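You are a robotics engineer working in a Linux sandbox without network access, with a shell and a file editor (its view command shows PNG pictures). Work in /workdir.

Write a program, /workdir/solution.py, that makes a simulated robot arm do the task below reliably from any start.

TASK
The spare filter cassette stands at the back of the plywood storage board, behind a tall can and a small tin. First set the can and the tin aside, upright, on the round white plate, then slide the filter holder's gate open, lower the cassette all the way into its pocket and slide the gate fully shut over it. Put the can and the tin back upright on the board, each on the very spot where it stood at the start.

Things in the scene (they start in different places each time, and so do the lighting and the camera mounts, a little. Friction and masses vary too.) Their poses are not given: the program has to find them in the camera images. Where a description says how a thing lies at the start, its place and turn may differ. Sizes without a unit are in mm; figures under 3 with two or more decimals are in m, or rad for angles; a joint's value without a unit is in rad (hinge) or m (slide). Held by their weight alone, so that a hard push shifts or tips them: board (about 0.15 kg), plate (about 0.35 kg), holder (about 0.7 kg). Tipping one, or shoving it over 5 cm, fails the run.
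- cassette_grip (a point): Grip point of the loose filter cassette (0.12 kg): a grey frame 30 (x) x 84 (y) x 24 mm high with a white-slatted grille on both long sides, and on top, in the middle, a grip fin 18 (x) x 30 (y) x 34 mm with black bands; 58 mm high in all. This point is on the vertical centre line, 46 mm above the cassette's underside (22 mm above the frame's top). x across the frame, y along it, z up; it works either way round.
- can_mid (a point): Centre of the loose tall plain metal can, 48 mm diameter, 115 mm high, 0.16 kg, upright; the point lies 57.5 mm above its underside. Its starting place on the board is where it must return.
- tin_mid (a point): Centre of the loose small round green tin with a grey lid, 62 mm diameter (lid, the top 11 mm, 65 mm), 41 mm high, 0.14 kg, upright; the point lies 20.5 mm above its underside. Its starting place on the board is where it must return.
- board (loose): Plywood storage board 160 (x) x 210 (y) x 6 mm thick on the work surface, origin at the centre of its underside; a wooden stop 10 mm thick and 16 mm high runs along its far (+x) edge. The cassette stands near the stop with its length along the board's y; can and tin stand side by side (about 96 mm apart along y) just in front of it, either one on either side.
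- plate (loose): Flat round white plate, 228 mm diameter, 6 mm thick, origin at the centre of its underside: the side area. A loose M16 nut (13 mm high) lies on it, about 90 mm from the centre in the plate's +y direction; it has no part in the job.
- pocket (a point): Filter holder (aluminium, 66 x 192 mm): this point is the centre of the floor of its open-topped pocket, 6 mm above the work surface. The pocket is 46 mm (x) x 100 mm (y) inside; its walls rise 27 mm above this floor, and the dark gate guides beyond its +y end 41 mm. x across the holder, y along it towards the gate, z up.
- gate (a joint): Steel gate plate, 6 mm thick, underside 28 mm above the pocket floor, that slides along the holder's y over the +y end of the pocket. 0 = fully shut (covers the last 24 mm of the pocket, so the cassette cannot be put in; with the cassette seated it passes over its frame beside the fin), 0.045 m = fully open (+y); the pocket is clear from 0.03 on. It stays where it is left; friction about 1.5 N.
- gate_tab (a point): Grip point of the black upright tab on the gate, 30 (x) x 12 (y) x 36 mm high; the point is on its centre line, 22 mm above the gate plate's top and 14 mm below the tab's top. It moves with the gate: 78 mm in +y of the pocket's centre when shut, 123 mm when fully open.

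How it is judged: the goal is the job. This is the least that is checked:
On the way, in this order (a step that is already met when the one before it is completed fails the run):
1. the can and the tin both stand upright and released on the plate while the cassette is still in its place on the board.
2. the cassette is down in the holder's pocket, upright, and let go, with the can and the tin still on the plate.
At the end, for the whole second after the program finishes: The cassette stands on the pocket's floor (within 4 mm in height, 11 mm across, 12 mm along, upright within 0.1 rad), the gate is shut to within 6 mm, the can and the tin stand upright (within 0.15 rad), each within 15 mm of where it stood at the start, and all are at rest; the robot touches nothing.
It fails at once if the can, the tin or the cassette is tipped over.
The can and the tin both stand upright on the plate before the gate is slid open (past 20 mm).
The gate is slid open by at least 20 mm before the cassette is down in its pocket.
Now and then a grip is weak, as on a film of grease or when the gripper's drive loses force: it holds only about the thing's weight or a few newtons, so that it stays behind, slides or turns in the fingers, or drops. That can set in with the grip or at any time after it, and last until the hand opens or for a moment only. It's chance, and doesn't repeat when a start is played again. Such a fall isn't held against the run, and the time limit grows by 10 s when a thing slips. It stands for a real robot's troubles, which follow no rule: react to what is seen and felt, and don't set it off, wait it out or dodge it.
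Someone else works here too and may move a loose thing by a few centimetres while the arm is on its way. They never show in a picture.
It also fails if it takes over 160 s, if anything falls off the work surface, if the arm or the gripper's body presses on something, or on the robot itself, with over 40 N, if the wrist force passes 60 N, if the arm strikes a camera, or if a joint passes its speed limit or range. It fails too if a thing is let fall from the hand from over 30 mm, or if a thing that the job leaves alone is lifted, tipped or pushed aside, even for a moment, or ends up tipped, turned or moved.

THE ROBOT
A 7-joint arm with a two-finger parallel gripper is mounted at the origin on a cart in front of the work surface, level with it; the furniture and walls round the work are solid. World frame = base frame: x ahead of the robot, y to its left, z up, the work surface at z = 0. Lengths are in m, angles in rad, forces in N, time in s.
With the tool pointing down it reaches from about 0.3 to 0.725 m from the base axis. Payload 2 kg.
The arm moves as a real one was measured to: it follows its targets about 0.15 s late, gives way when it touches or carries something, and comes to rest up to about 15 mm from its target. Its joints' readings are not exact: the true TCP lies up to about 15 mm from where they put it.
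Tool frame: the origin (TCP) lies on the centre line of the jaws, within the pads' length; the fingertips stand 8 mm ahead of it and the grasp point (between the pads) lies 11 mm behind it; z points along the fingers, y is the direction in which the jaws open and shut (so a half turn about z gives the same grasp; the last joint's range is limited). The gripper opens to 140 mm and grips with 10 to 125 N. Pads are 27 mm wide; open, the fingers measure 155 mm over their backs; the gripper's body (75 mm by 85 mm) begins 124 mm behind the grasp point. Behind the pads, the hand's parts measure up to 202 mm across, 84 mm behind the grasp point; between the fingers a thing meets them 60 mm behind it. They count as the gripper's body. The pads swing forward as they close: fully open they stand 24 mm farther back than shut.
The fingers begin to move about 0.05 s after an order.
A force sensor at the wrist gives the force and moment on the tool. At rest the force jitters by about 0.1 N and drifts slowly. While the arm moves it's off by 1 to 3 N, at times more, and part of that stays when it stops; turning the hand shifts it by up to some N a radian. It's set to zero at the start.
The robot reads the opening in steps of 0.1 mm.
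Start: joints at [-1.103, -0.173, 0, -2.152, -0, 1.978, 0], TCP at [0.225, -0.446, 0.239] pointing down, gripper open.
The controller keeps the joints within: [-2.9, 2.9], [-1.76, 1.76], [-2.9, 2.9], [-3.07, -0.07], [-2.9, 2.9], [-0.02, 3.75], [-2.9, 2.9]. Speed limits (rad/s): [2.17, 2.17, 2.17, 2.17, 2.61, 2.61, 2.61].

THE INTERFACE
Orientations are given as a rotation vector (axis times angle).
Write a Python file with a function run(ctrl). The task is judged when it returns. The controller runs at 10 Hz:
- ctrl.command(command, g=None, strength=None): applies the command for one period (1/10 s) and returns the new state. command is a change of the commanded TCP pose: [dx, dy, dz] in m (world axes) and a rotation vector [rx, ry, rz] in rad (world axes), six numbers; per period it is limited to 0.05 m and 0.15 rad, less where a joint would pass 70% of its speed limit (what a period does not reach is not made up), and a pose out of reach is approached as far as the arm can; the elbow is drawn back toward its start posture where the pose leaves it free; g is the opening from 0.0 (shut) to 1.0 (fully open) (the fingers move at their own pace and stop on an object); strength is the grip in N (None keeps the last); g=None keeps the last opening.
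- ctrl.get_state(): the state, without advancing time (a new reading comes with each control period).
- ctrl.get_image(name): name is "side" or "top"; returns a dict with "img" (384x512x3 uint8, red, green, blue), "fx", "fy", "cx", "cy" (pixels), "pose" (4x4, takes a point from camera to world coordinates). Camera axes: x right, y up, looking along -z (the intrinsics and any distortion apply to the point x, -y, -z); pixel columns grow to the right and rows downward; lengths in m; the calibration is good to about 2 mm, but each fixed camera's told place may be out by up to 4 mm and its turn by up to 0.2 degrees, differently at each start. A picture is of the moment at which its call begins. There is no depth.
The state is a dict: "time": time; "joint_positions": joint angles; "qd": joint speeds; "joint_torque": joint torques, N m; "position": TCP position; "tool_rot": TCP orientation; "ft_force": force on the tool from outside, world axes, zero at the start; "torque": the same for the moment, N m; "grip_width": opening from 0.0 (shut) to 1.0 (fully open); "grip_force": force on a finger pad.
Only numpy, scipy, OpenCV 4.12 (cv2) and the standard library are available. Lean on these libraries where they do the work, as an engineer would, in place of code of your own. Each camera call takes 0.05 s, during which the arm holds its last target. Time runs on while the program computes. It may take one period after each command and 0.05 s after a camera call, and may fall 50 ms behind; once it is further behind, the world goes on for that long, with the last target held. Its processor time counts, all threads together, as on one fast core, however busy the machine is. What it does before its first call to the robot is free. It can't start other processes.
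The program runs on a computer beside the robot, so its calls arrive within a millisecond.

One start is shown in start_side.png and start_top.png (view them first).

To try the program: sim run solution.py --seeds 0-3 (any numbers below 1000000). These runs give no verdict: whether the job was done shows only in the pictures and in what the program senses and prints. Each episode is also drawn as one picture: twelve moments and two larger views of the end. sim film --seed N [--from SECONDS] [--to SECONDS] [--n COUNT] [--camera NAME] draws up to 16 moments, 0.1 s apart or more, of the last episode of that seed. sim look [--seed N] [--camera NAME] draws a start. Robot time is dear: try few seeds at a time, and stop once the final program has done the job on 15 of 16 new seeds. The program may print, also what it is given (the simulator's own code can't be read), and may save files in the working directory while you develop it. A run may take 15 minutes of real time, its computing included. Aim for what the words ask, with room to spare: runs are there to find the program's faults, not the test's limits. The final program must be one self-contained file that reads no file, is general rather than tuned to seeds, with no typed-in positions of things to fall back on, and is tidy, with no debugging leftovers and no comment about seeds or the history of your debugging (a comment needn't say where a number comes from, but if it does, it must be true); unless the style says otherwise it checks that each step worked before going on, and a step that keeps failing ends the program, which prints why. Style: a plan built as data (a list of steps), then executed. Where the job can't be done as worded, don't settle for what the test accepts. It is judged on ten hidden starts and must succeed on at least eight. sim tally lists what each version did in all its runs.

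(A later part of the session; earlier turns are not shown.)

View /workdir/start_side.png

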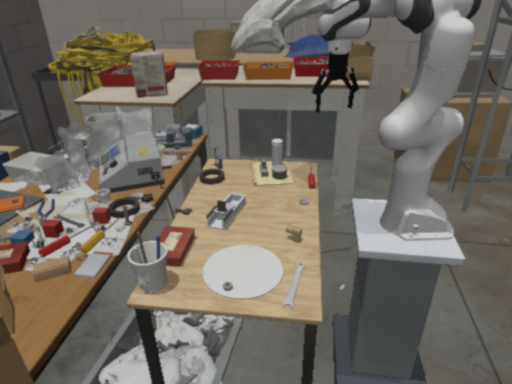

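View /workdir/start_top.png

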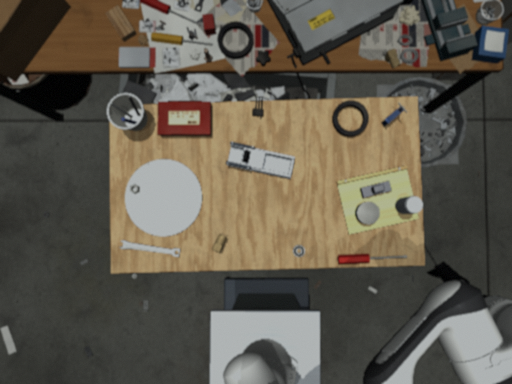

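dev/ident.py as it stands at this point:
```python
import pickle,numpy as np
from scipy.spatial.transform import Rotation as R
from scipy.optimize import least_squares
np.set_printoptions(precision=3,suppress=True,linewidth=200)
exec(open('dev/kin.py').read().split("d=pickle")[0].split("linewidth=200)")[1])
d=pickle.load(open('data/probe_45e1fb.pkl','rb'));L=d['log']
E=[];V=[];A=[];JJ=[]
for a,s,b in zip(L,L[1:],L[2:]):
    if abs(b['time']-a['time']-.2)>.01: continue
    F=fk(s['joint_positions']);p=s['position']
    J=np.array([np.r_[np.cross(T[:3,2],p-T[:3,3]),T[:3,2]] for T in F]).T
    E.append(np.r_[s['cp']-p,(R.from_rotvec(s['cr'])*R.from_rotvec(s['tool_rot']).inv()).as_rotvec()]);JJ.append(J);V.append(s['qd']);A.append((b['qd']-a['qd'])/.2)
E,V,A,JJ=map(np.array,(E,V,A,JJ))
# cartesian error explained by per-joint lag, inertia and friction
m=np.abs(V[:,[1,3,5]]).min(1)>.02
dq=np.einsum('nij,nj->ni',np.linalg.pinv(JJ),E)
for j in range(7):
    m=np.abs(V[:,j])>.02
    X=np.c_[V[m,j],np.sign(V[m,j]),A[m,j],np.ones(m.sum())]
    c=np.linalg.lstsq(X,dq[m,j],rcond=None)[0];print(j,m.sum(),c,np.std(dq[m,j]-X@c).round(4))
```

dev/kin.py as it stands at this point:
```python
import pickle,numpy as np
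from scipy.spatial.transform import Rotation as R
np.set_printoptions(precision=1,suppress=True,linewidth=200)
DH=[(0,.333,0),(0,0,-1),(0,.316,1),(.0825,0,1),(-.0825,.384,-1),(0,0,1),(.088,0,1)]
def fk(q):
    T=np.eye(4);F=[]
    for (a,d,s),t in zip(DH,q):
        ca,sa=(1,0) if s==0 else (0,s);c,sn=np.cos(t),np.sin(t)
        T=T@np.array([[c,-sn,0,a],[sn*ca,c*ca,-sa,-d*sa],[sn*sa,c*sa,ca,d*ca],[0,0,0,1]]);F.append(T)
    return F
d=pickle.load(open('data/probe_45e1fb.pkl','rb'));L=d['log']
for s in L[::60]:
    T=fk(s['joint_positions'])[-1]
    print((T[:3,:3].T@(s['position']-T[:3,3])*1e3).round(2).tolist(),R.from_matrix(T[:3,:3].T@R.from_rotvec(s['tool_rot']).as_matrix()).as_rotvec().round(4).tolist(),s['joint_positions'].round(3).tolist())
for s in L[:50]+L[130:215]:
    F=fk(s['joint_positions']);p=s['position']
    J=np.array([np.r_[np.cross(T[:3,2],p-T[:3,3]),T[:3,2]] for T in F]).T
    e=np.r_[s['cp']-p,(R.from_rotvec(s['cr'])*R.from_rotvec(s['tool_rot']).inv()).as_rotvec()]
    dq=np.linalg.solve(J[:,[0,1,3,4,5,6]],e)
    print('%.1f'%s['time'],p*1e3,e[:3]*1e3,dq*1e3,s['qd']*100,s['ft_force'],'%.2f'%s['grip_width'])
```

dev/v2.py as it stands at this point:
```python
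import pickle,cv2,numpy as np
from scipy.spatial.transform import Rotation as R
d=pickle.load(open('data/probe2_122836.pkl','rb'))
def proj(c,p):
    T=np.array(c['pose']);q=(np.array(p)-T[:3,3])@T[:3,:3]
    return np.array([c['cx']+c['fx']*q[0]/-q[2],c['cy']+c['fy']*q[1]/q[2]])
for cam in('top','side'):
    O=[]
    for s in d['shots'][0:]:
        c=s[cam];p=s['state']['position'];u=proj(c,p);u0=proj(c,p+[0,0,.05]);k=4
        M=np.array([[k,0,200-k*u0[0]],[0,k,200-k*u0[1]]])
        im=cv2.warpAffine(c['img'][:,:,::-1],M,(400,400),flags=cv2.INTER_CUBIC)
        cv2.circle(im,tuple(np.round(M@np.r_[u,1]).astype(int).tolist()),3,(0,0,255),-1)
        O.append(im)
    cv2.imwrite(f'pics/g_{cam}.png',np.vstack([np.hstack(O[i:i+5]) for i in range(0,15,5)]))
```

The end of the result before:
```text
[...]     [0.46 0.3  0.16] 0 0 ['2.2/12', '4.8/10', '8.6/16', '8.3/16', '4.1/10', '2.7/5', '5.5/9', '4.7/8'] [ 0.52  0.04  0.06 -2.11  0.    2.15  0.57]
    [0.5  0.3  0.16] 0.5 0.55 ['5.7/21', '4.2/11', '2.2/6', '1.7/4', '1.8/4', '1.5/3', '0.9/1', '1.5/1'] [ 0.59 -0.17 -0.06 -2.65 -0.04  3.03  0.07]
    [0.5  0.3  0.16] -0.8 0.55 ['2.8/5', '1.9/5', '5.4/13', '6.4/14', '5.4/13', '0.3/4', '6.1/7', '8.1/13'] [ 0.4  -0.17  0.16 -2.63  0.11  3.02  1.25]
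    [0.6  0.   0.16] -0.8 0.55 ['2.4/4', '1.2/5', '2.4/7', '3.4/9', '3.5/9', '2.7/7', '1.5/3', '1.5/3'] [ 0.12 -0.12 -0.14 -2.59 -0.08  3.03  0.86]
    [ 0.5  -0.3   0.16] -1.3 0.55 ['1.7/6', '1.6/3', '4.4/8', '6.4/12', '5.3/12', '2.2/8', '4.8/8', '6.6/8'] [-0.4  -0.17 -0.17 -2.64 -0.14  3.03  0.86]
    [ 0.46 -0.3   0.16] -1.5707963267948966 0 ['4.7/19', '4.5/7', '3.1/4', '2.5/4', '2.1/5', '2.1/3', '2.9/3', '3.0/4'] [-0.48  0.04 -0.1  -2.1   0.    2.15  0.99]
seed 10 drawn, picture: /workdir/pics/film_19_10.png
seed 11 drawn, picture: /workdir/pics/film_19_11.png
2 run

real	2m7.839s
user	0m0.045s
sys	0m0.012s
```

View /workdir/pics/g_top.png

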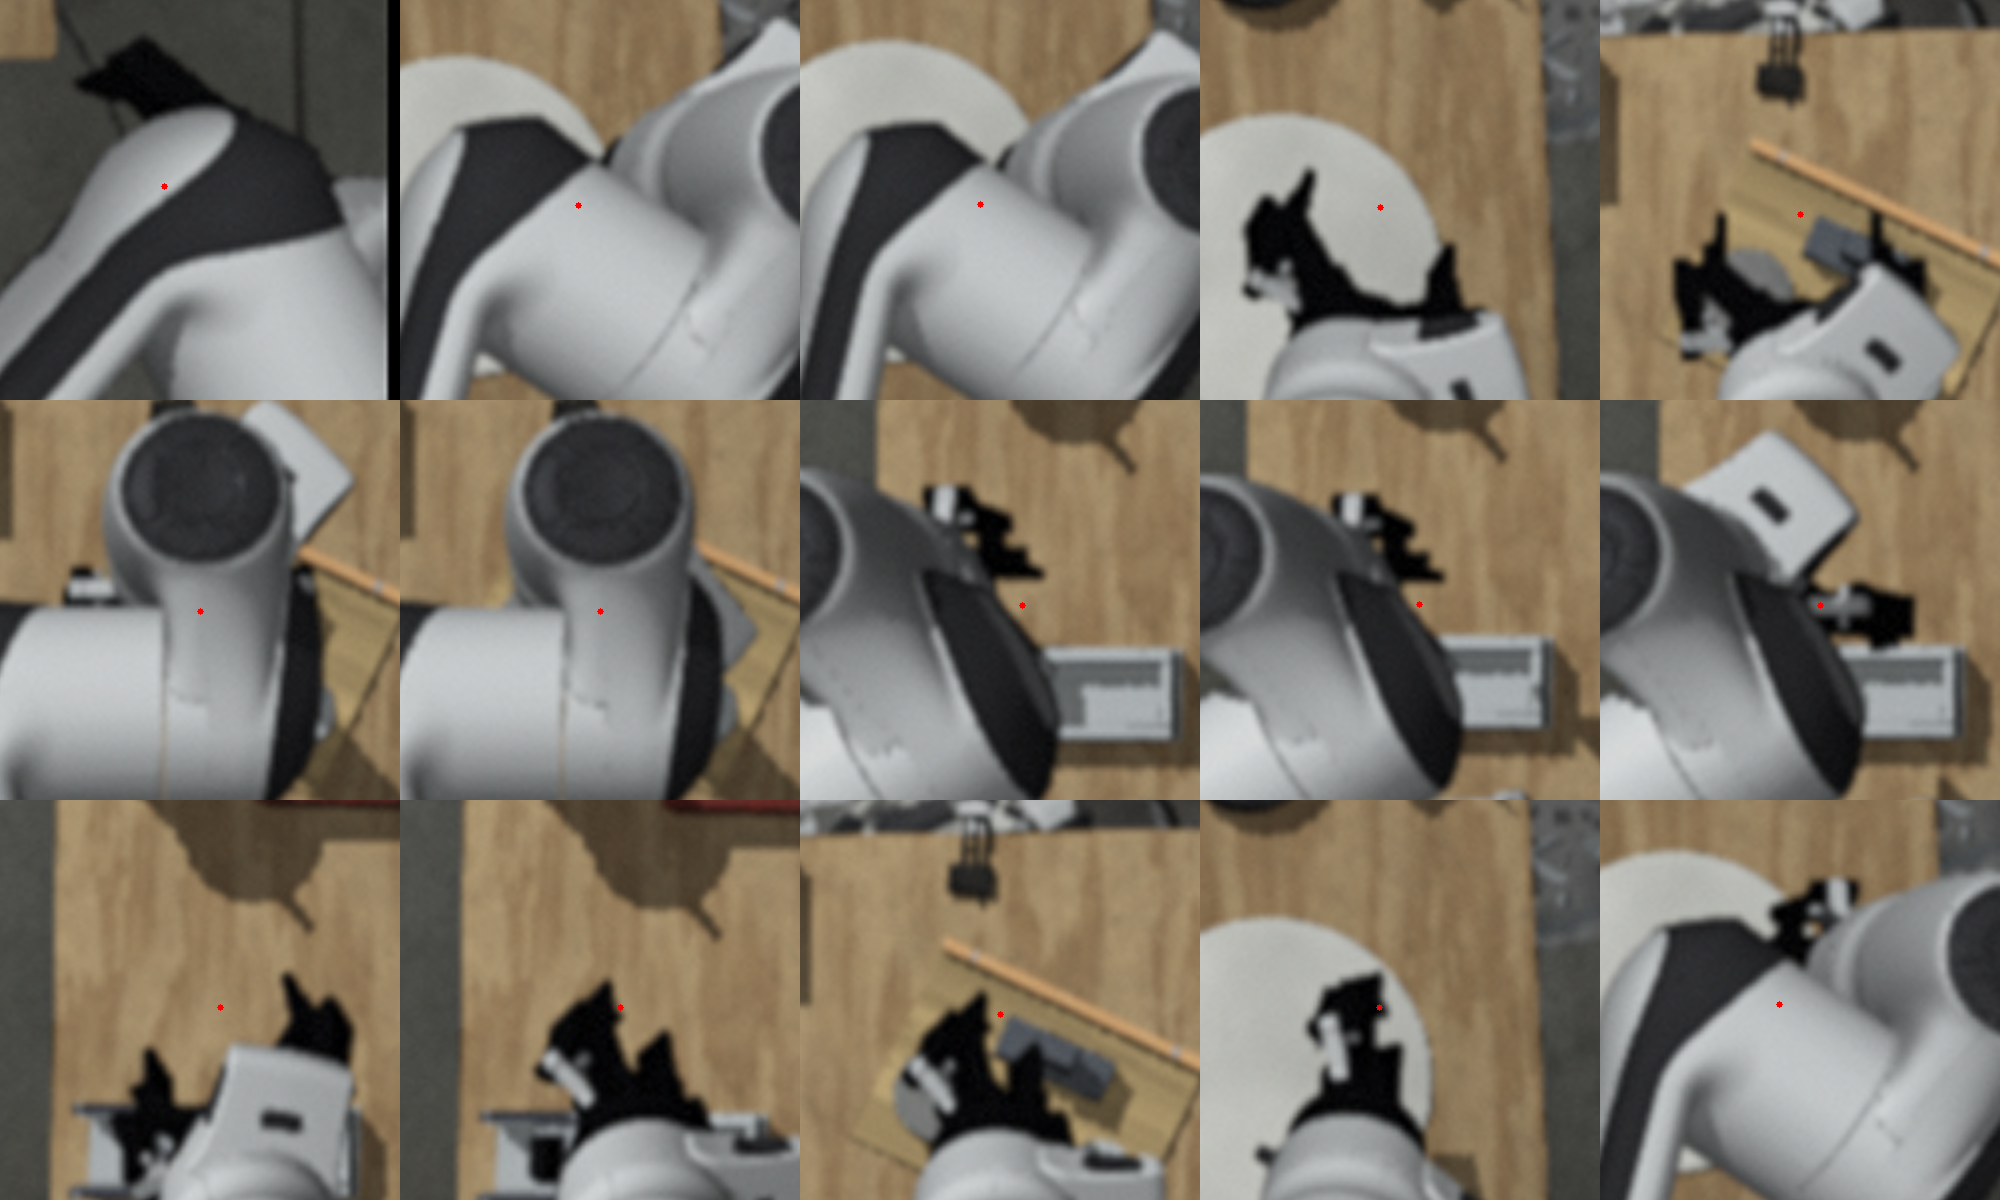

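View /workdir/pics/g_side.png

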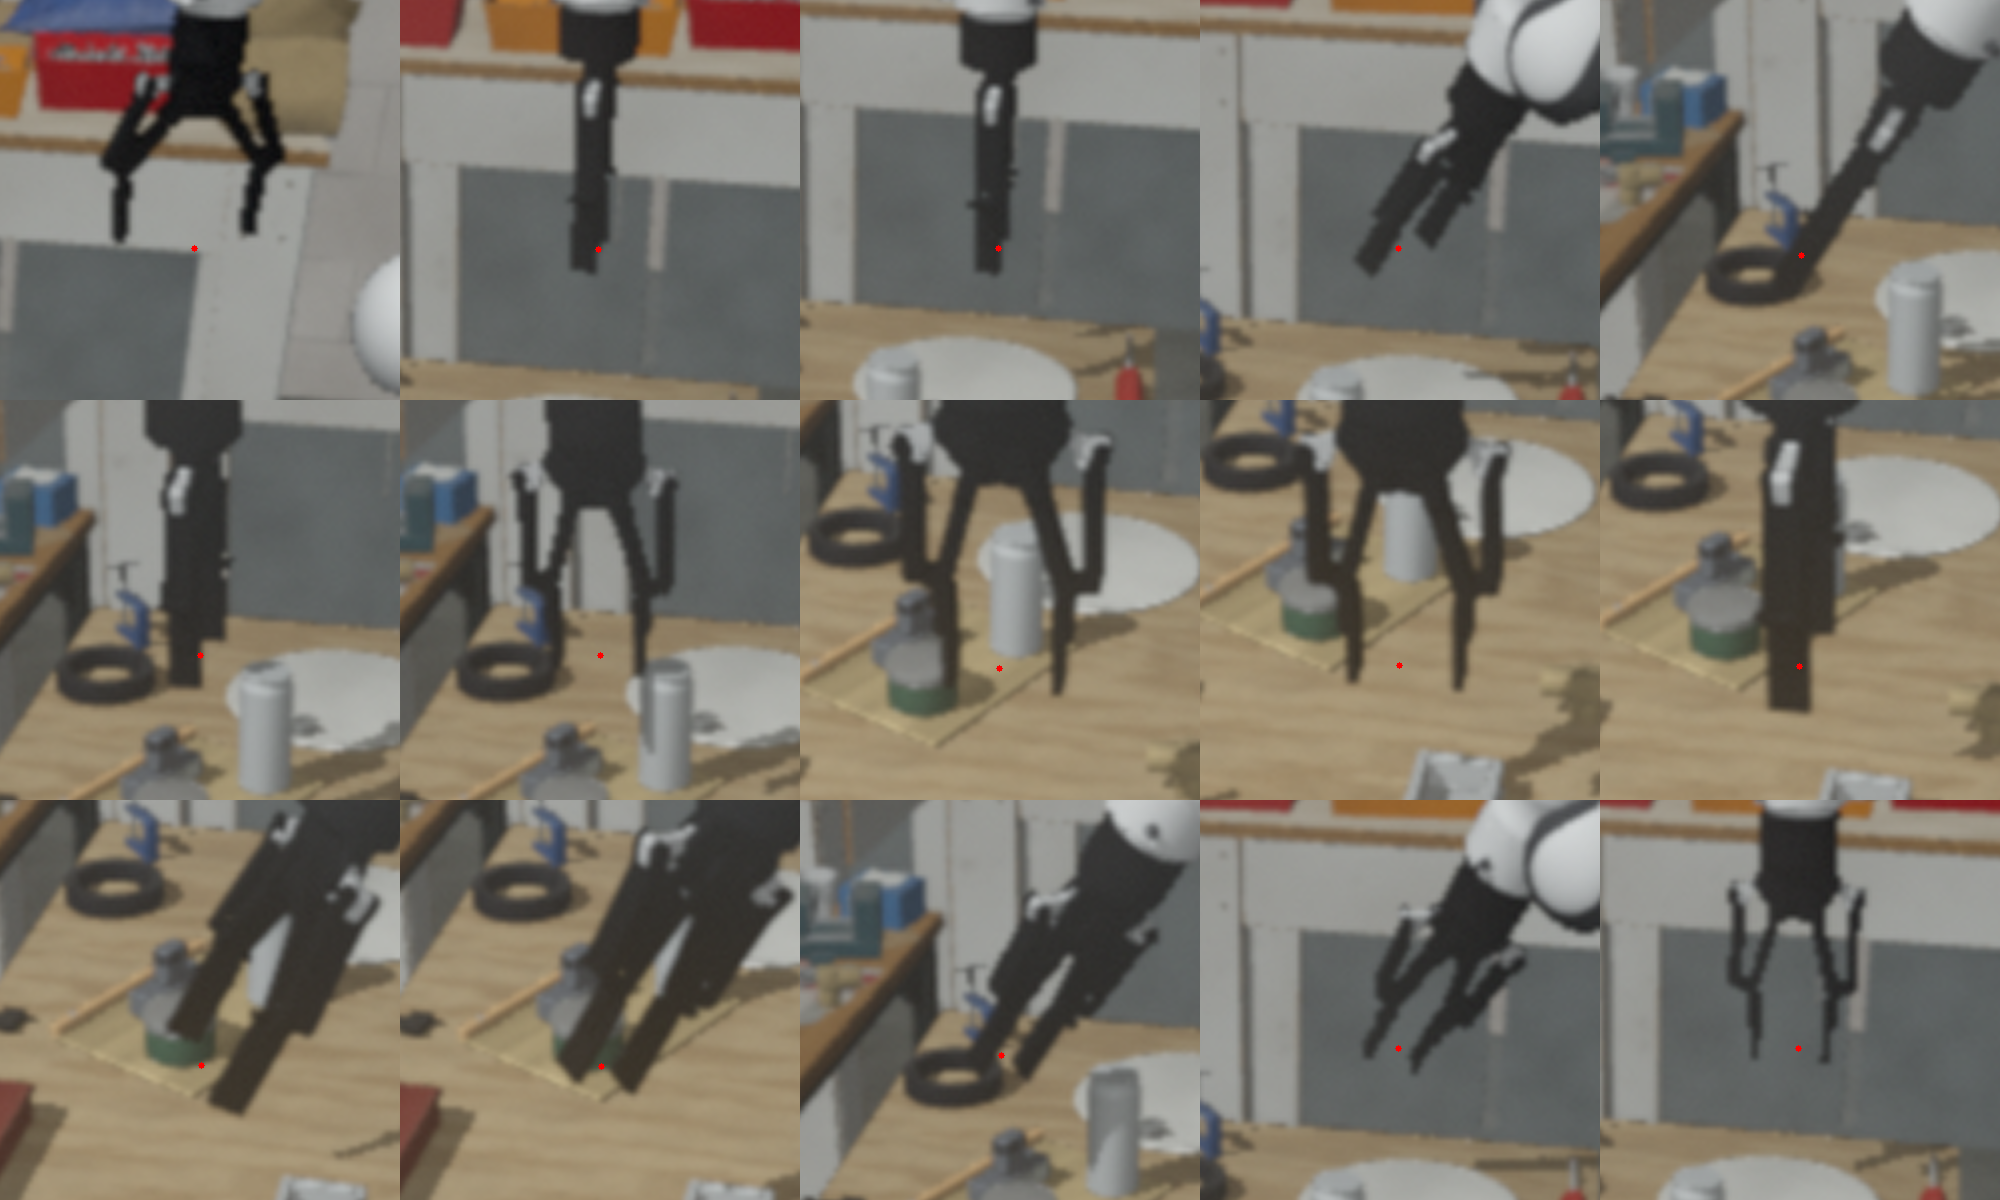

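```bash
cd /workdir; cat > dev/surr.py <<'E'
import pickle,numpy as np
from scipy.spatial.transform import Rotation as R
from scipy.optimize import least_squares
np.set_printoptions(precision=3,suppress=True,linewidth=200)
exec(open('dev/kin.py').read().split("d=pickle")[0].split("linewidth=200)")[1])
A=[0,1,3,4,5,6]
def full(q): return np.insert(q,2,0)
def pj(q):
    F=fk(full(q));p=F[-1][:3,3]+.34287*F[-1][:3,2]
    return p,F[-1][:3,:3],np.array([np.r_[np.cross(T[:3,2],p-T[:3,3]),T[:3,2]] for T in F]).T[:,A]
def ik(p,r,q):
    Rm=R.from_rotvec(r).as_matrix()
    for i in range(4):
        a,b,J=pj(q);q=q+np.linalg.solve(J,np.r_[p-a,R.from_matrix(Rm@b.T).as_rotvec()])
    return q
Q0=np.array([-1.103,-.1742,-2.1534,0,1.9784,0])
def unpack(x):
    x=np.exp(x);return dict(Kq=x[...,0:6],Kx=np.repeat(x[...,6:8],3,-1),Dq=x[...,8:14],Dx=np.repeat(x[...,14:16],3,-1),Mq=x[...,16:22],Mx=np.repeat(x[...,22:24],3,-1),f=x[...,24:30],tau=x[...,30:31])
def mats(P,J):
    m=lambda a,b:np.einsum('ki,nk,kj->nij',J,P[b],J)+P[a][:,:,None]*np.eye(6)
    return m('Kq','Kx'),m('Dq','Dx'),m('Mq','Mx')
dt=.0125
def advance(P,st,qc,J,T):
    q,v,u=st;K,D,M=mats(P,J);H=M+dt*D+dt*dt*K
    for i in range(int(round(T/dt))):
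        u=u+(qc-u)*(1-np.exp(-dt/P['tau']))
        b=np.einsum('nij,nj->ni',M,v)+dt*np.einsum('nij,nj->ni',K,u-q)
        v=np.linalg.solve(H+(dt*P['f']/np.maximum(np.abs(v),2e-3))[:,:,None]*np.eye(6),b[...,None])[...,0]
        for k in range(3): v=np.linalg.solve(H+(dt*P['f']/np.maximum(np.abs(v),2e-3))[:,:,None]*np.eye(6),b[...,None])[...,0]
        q=q+dt*v
    return q,v,u
if __name__=='__main__':
    data=[]
    for f in('data/probe_45e1fb.pkl','data/probe2_122836.pkl'):
        L=pickle.load(open(f,'rb'))['log'];q=Q0;t=L[0]['time']-.1;rows=[]
        for s in L:
            qc=ik(s['cp'],s['cr'],q);q=ik(s['position'],s['tool_rot'],q);rows.append((qc,q,pj(q)[2],s['time']-t));t=s['time']
        data.append(rows)
    def res(X):
        P=unpack(X);out=[]
        for rows in data:
            st=(np.tile(Q0,(len(X),1)),np.zeros((len(X),6)),np.tile(Q0,(len(X),1)));last=Q0
            for qc,q,J,T in rows:
                if T>.12: st=advance(P,st,last,J,T-.1)
                st=advance(P,st,qc,J,.1);last=qc
                out.append((st[0]-q)@J.T*[1,1,1,.2,.2,.2])
        return np.concatenate(out,1)*1e3
    x0=x=np.log(np.r_[[80,30,25,35,25,10],750,15,[8,6,5,3,2,1],37,2,[.5,.5,.3,.1,.1,.03],2,.01,[.4,1,1,.6,.6,.4],.03])
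    for it in range(12):
        r=res(np.vstack([x,x+.03*np.eye(31)]));Jm=(r[1:]-r[0]).T/.03
        print(it,np.sqrt((r[0].reshape(-1,6)**2).mean(0)),flush=True)
        C=np.array([x-np.linalg.solve(Jm.T@Jm+(l+2)*np.eye(31),Jm.T@r[0]+2*(x-x0)) for l in(1,10,100,1e3,1e4)]+[x])
        x=C[np.argmin((res(C)**2).sum(1))]
    print(unpack(x));np.save('dev/surr.npy',x)
E
time python3 dev/surr.py
```

```text
0 [5.858 7.561 3.769 2.484 2.93  6.176]
1 [2.68  3.333 2.991 1.666 1.561 2.043]
2 [2.31  2.674 2.862 1.55  1.324 1.427]
3 [1.858 2.689 2.851 1.495 1.081 1.483]
4 [1.869 2.338 2.438 1.565 0.997 0.935]
5 [1.791 2.286 2.449 1.546 0.992 0.881]
6 [1.795 2.293 2.4   1.559 0.973 0.863]
7 [1.776 2.284 2.41  1.554 0.99  0.824]
8 [1.766 2.287 2.409 1.555 0.991 0.816]
9 [1.761 2.285 2.411 1.557 0.994 0.809]
10 [1.762 2.286 2.407 1.56  0.993 0.808]
11 [1.759 2.286 2.407 1.561 0.993 0.804]
{'Kq': array([185.848,  10.935,  40.307,  19.498,  34.588,   0.679]), 'Kx': array([290.23 , 290.23 , 290.23 ,   0.934,   0.934,   0.934]), 'Dq': array([17.992,  1.809,  6.187,  1.36 ,  4.754,  0.093]), 'Dx': array([20.897, 20.897, 20.897,  0.149,  0.149,  0.149]), 'Mq': array([1.812, 0.342, 0.44 , 0.073, 0.247, 0.01 ]), 'Mx': array([3.016, 3.016, 3.016, 0.004, 0.004, 0.004]), 'f': array([0.721, 0.482, 0.625, 0.617, 1.297, 0.023]), 'tau': array([0.094])}

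real	0m32.965s
user	0m33.417s
sys	0m0.115s
```

```bash
cd /workdir; cat > dev/s2.py <<'E'
import sys;sys.path.insert(0,'dev')
from surr import *
import cv2
P=unpack(np.load('dev/surr.npy')[None])
ims=[]
for f in('data/probe_45e1fb.pkl','data/probe2_122836.pkl'):
    L=pickle.load(open(f,'rb'))['log'];q=Q0;t=L[0]['time']-.1;st=(Q0[None],np.zeros((1,6)),Q0[None]);last=Q0;E=[];S=[]
    for s in L:
        qc=ik(s['cp'],s['cr'],q);q=ik(s['position'],s['tool_rot'],q);J=pj(q)[2];T=s['time']-t;t=s['time']
        if T>.12: st=advance(P,st,last,J,T-.1)
        st=advance(P,st,qc,J,.1);last=qc
        E.append(qc-q);S.append(qc-st[0][0])
    im=np.full((900,1700,3),255,np.uint8)
    for j in range(6):
        cv2.line(im,(0,75+150*j),(1700,75+150*j),(200,200,200))
        for D,c in((E,(0,0,0)),(S,(0,0,255))):
            cv2.polylines(im,[np.c_[np.arange(len(D))*4,75+150*j-np.clip(np.array(D)[:,j]*1200,-74,74)].astype(np.int32)],False,c,1,cv2.LINE_AA)
    ims.append(im)
cv2.imwrite('pics/s.png',np.vstack(ims))
E
python3 dev/s2.py
```

View /workdir/pics/s.png

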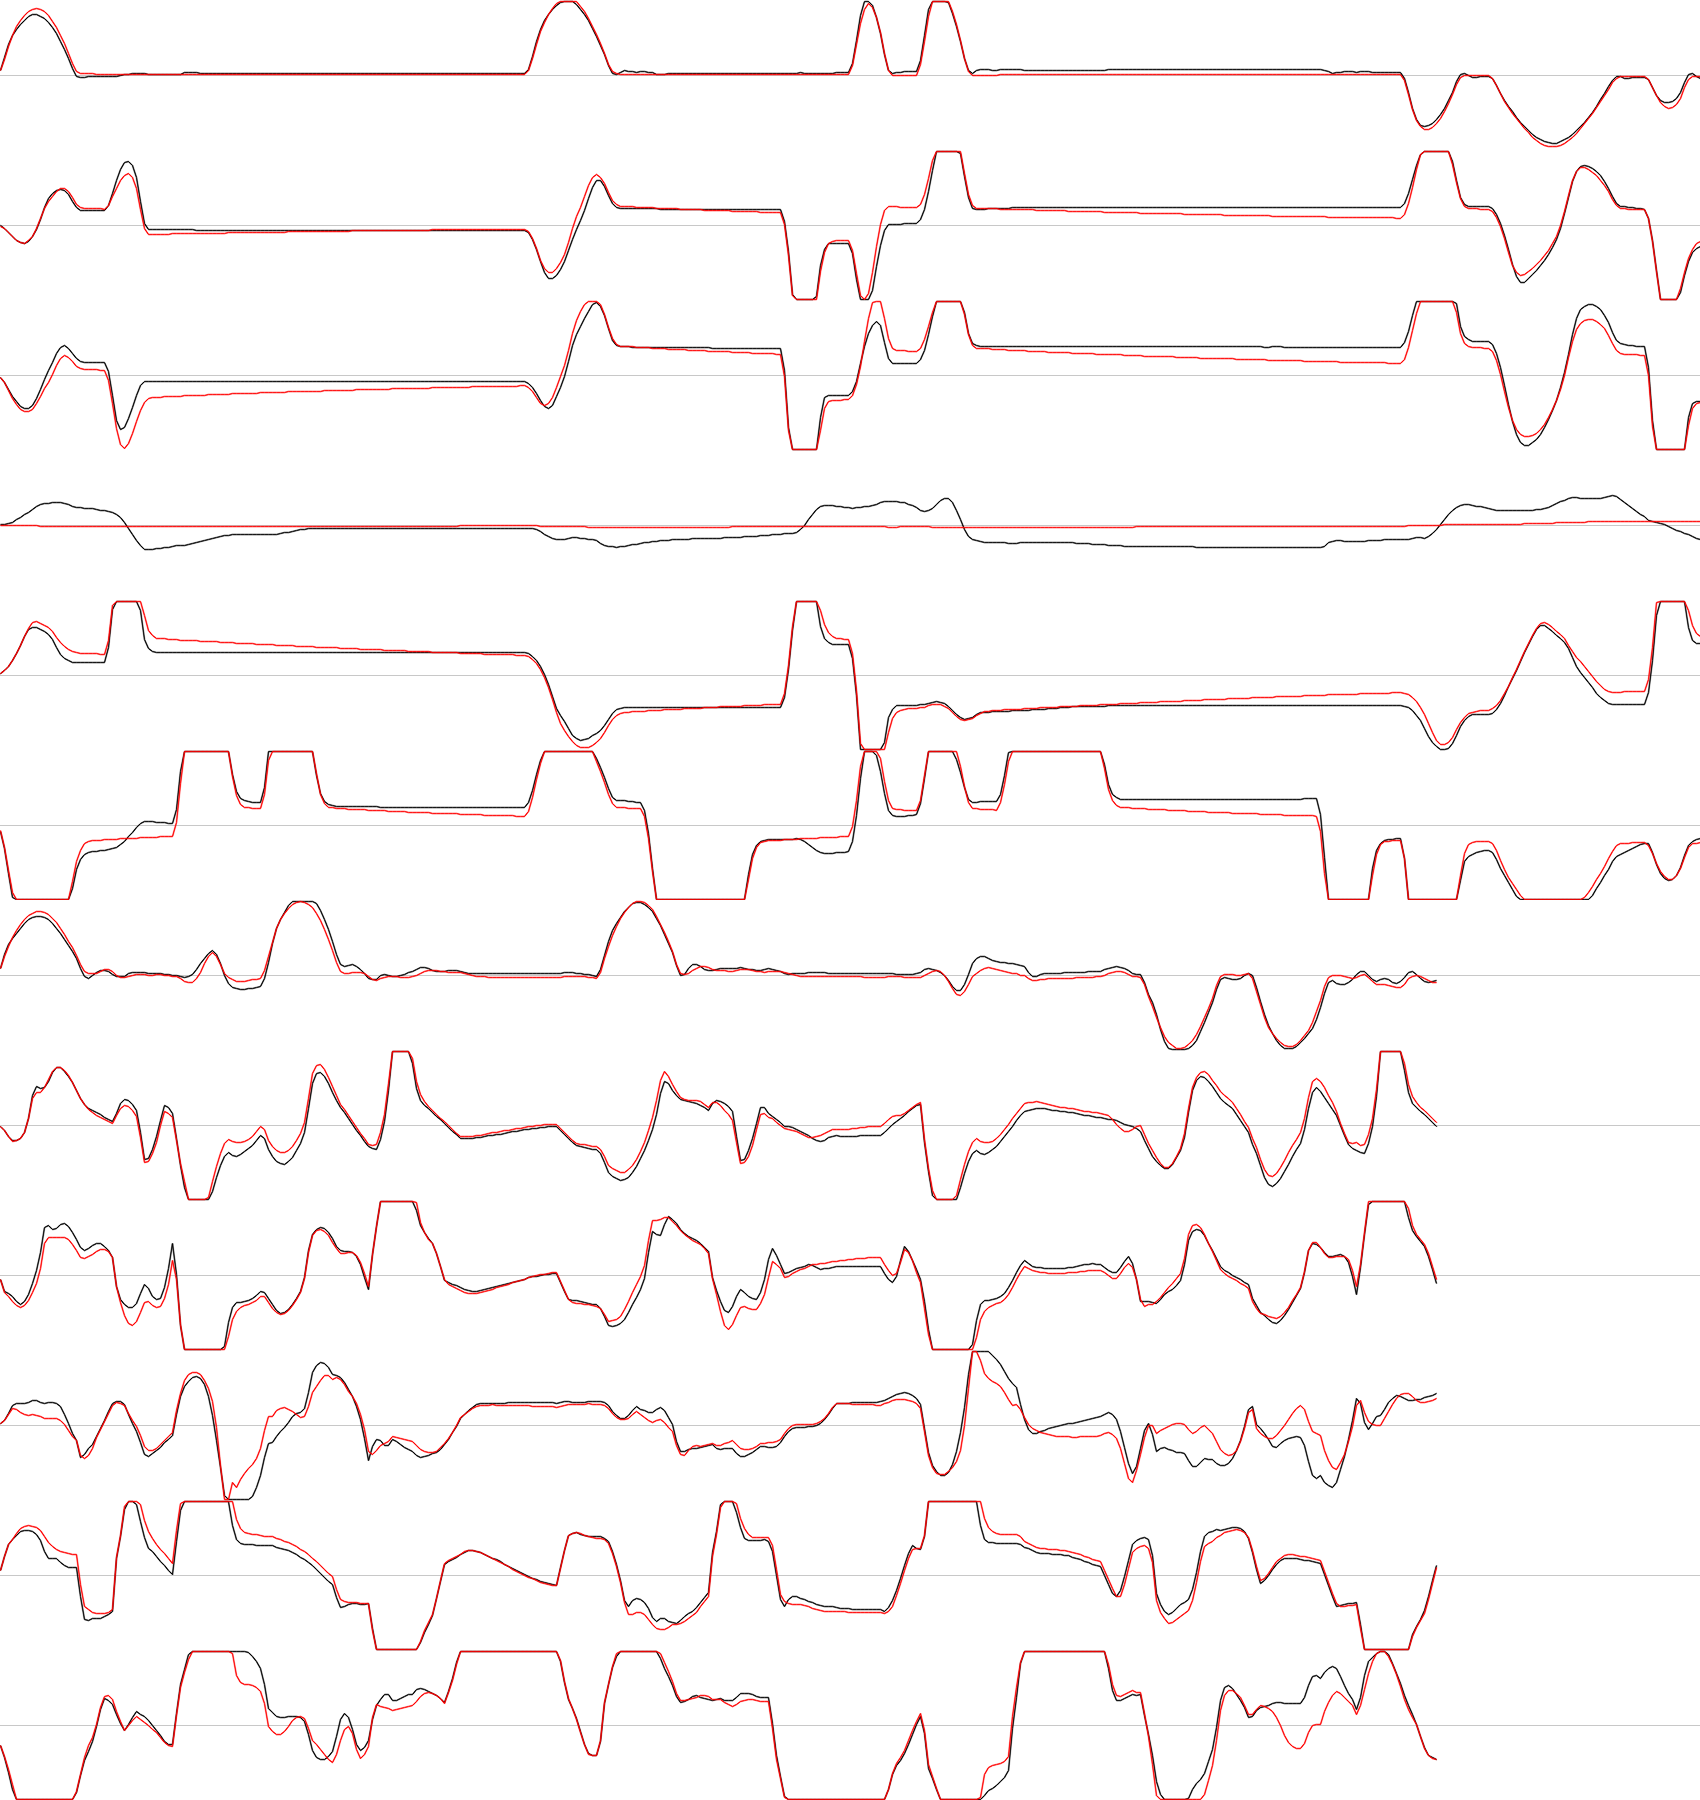

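```bash
cd /workdir; sed -i 's/2e-3/3e-4/g; s/for k in range(3): v=/for k in range(6): v=/' dev/surr.py; OMP_NUM_THREADS=1 python3 dev/surr.py | tail -2
cat > dev/tune.py <<'E'
import sys;sys.path.insert(0,'dev')
from surr import *
from multiprocessing import Pool
X=np.load('dev/surr.npy')
FR=np.array([.002,.012,.013,.015,.022,.015])
def path():
    W=[((.46,-.3,.17),0,.25),((.46,-.3,.07),0,.08),((.46,-.3,.15),0,.1),((.44,.3,.15),.3,.25),((.44,.3,.07),.3,.06),((.44,.3,.17),.3,.15),((.56,0,.12),-1.4,.25),((.56,0,.04),-1.4,.05),((.56,.045,.04),-1.4,.04),((.565,.04,.04),-1.4,.04),((.565,.04,.12),-1.4,.15),((.5,-.25,.10),-1.2,.25),((.5,-.25,.03),-1.2,.07)]
    q=Q0;p0,R0,_=pj(q);r0=R.from_matrix(R0);out=[]
    for p,yaw,v in W:
        p=np.array(p);r=R.from_euler('z',yaw)*R.from_euler('x',np.pi);rv=(r*r0.inv()).as_rotvec()
        n=int(max(np.linalg.norm(p-p0)/v,np.linalg.norm(rv)/0.8,0.3)*15)+1
        for i in range(1,n+8):
            t=min(i/n,1);t=t*t*(3-2*t);q=ik(p0+(p-p0)*t,(R.from_rotvec(rv*t)*r0).as_rotvec(),q)
            out.append((q,pj(q)[2],(1. if i>=n+3 else 0) , v<.09))
        p0,r0=p,r
    return out
PATH=path()
def sim(C,scale=1,verbose=False):
    n=len(C);x=X.copy();x[24:30]+=np.log(scale);P=unpack(np.tile(x,(n,1)));z=np.tile(Q0,(n,1));st=(z,0*z,z)
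    a,w,ke,ki,d,kp,kr=[C[:,i:i+1] for i in range(7)]
    refs=[Q0]*4;f=0*z;I=0*z;cost=np.zeros(n);Es=[]
    for qr,J,rest,slowmove in PATH:
        e=(1-d)*refs[-2]+d*refs[-3]-st[0]
        v=qr-refs[-1];slow=np.linalg.norm(J@(qr-refs[-3])*[1,1,1,.3,.3,.3])<.03
        f=np.clip(f+(v+ke*e*slow)/w,-1,1)
        ec=e@J.T
        I=I+ec*np.c_[ki,ki,ki,kr,kr,kr] if slow else I*.7
        st=advance(P,st,qr+I@np.linalg.inv(J).T+a*FR*f+kp*e*slow,J,.1);refs.append(qr)
        E=(st[0]-qr)@J.T*1e3
        cost+=rest*((E**2)*[1,1,.5,.01,.01,.01]).sum(1)
        if slowmove: cost+=.4*((((st[0]-.3*refs[-2]-.7*refs[-3])@J.T*1e3)[:,:2])**2).sum(1)
        if rest: Es.append(np.linalg.norm(E[0,:3]))
    if verbose: print(np.round(Es,1).reshape(-1,5))
    return cost
def both(C): return sim(C,.8)+sim(C,1.15)
if __name__=='__main__':
    rng=np.random.default_rng(0);m=np.array([.7,.004,.1,.15,.6,.1,.1]);s=np.array([.3,.003,.1,.1,.3,.3,.1])
    with Pool(4) as p:
        for it in range(12):
            C=m+s*rng.normal(size=(160,7));C[:,1]=np.abs(C[:,1])+2e-4
            c=np.concatenate(p.map(both,np.split(C,4)));b=C[np.argsort(c)[:20]];m,s=b.mean(0),b.std(0)*1.2;print(np.sort(c)[0].round(),m.round(4).tolist())
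    print(sim(m[None],1,True));print(sim(np.array([[0,.004,0,.3,.7,0,.3]]),1,True));print(sim(np.array([[1,.004,.35,.25,.7,0,.25]]),1,True))
E
time OMP_NUM_THREADS=1 python3 dev/tune.py
```

```text
11 [1.798 2.231 2.397 1.388 1.001 0.822]
{'Kq': array([88.658, 17.833, 56.3  , 14.429, 38.778,  3.866]), 'Kx': array([261.861, 261.861, 261.861,   5.129,   5.129,   5.129]), 'Dq': array([13.226,  3.277, 10.12 ,  1.232,  6.213,  0.688]), 'Dx': array([19.967, 19.967, 19.967,  0.893,  0.893,  0.893]), 'Mq': array([0.842, 0.491, 0.67 , 0.153, 0.416, 0.097]), 'Mx': array([3.573, 3.573, 3.573, 0.005, 0.005, 0.005]), 'f': array([0.445, 0.56 , 0.751, 0.549, 1.335, 0.126]), 'tau': array([0.069])}
250.0 [0.355, 0.0049, 0.1062, 0.1932, 0.5723, 0.3068, 0.1337]
202.0 [0.2544, 0.0057, 0.0987, 0.2287, 0.6932, 0.4531, 0.1633]
203.0 [0.1996, 0.0059, 0.079, 0.2285, 0.6575, 0.5984, 0.1335]
190.0 [0.1648, 0.0057, 0.0752, 0.2154, 0.6687, 0.7054, 0.111]
182.0 [0.1467, 0.0056, 0.0815, 0.1927, 0.6983, 0.7897, 0.1059]
178.0 [0.1303, 0.005, 0.0749, 0.1847, 0.7063, 0.8535, 0.1019]
174.0 [0.1082, 0.0045, 0.0826, 0.1746, 0.6936, 0.8596, 0.1001]
176.0 [0.0999, 0.0043, 0.0688, 0.1759, 0.6956, 0.8678, 0.108]
176.0 [0.098, 0.0036, 0.0688, 0.1753, 0.7021, 0.8882, 0.1078]
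174.0 [0.1007, 0.0029, 0.0426, 0.1746, 0.6938, 0.8901, 0.1081]
174.0 [0.1045, 0.0025, 0.0297, 0.1739, 0.6905, 0.8885, 0.1043]
172.0 [0.1083, 0.0022, 0.024, 0.1741, 0.6936, 0.8914, 0.1044]
[[0.7 0.5 0.3 0.3 0.3]
 [0.7 0.8 0.7 0.7 0.6]
 [1.3 1.2 1.2 1.2 1.1]
 [2.3 2.2 2.  1.9 1.8]
 [0.9 0.9 0.8 0.6 0.6]
 [0.8 0.5 0.5 0.5 0.5]
 [0.6 0.5 0.5 0.5 0.4]
 [0.7 0.6 0.5 0.5 0.5]
 [1.  0.9 0.9 0.8 0.7]
 [1.2 1.2 1.2 1.2 1.2]
 [1.6 1.1 0.8 0.9 0.9]
 [1.  0.9 0.9 0.9 0.9]
 [1.  0.7 0.5 0.4 0.4]]
[97.459]
[[2.6 1.2 0.5 0.7 0.9]
 [1.3 1.3 1.1 0.9 0.6]
 [2.3 2.2 2.1 2.1 2. ]
 [3.  3.4 3.4 3.4 3.1]
 [0.9 0.9 0.8 0.7 0.4]
 [1.8 2.5 2.6 2.2 1.8]
 [1.1 0.8 1.3 1.4 1.3]
 [0.8 0.7 0.6 0.5 0.3]
 [1.1 1.1 0.9 0.9 1.1]
 [1.8 1.9 2.  2.  2. ]
 [1.2 2.2 2.6 2.3 1.8]
 [2.2 0.6 1.1 1.6 1.6]
 [1.  1.  0.9 0.8 0.6]]
[284.262]
[[ 4.4  6.6  6.5  3.9  1.8]
 [ 2.6  2.6  2.1  1.3  0.4]
 [ 1.7  1.4  1.3  1.3  1.3]
 [ 4.1  3.   1.6  0.6  1.3]
 [ 1.6  1.5  1.3  0.9  0.3]
 [ 8.8 10.4  7.5  2.4  5.4]
 [ 6.5  6.7  4.6  0.7  3.9]
 [ 1.2  1.2  1.2  0.9  0.6]
 [ 0.8  0.7  0.7  0.6  0.6]
 [ 1.1  0.6  0.5  0.6  0.5]
 [ 6.8 10.4  9.1  3.8  4.3]
 [ 4.5  5.7  4.9  2.   3.7]
 [ 1.6  1.6  1.6  1.5  1. ]]
[1022.633]

real	0m39.357s
user	2m19.309s
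sys	0m0.331s
```

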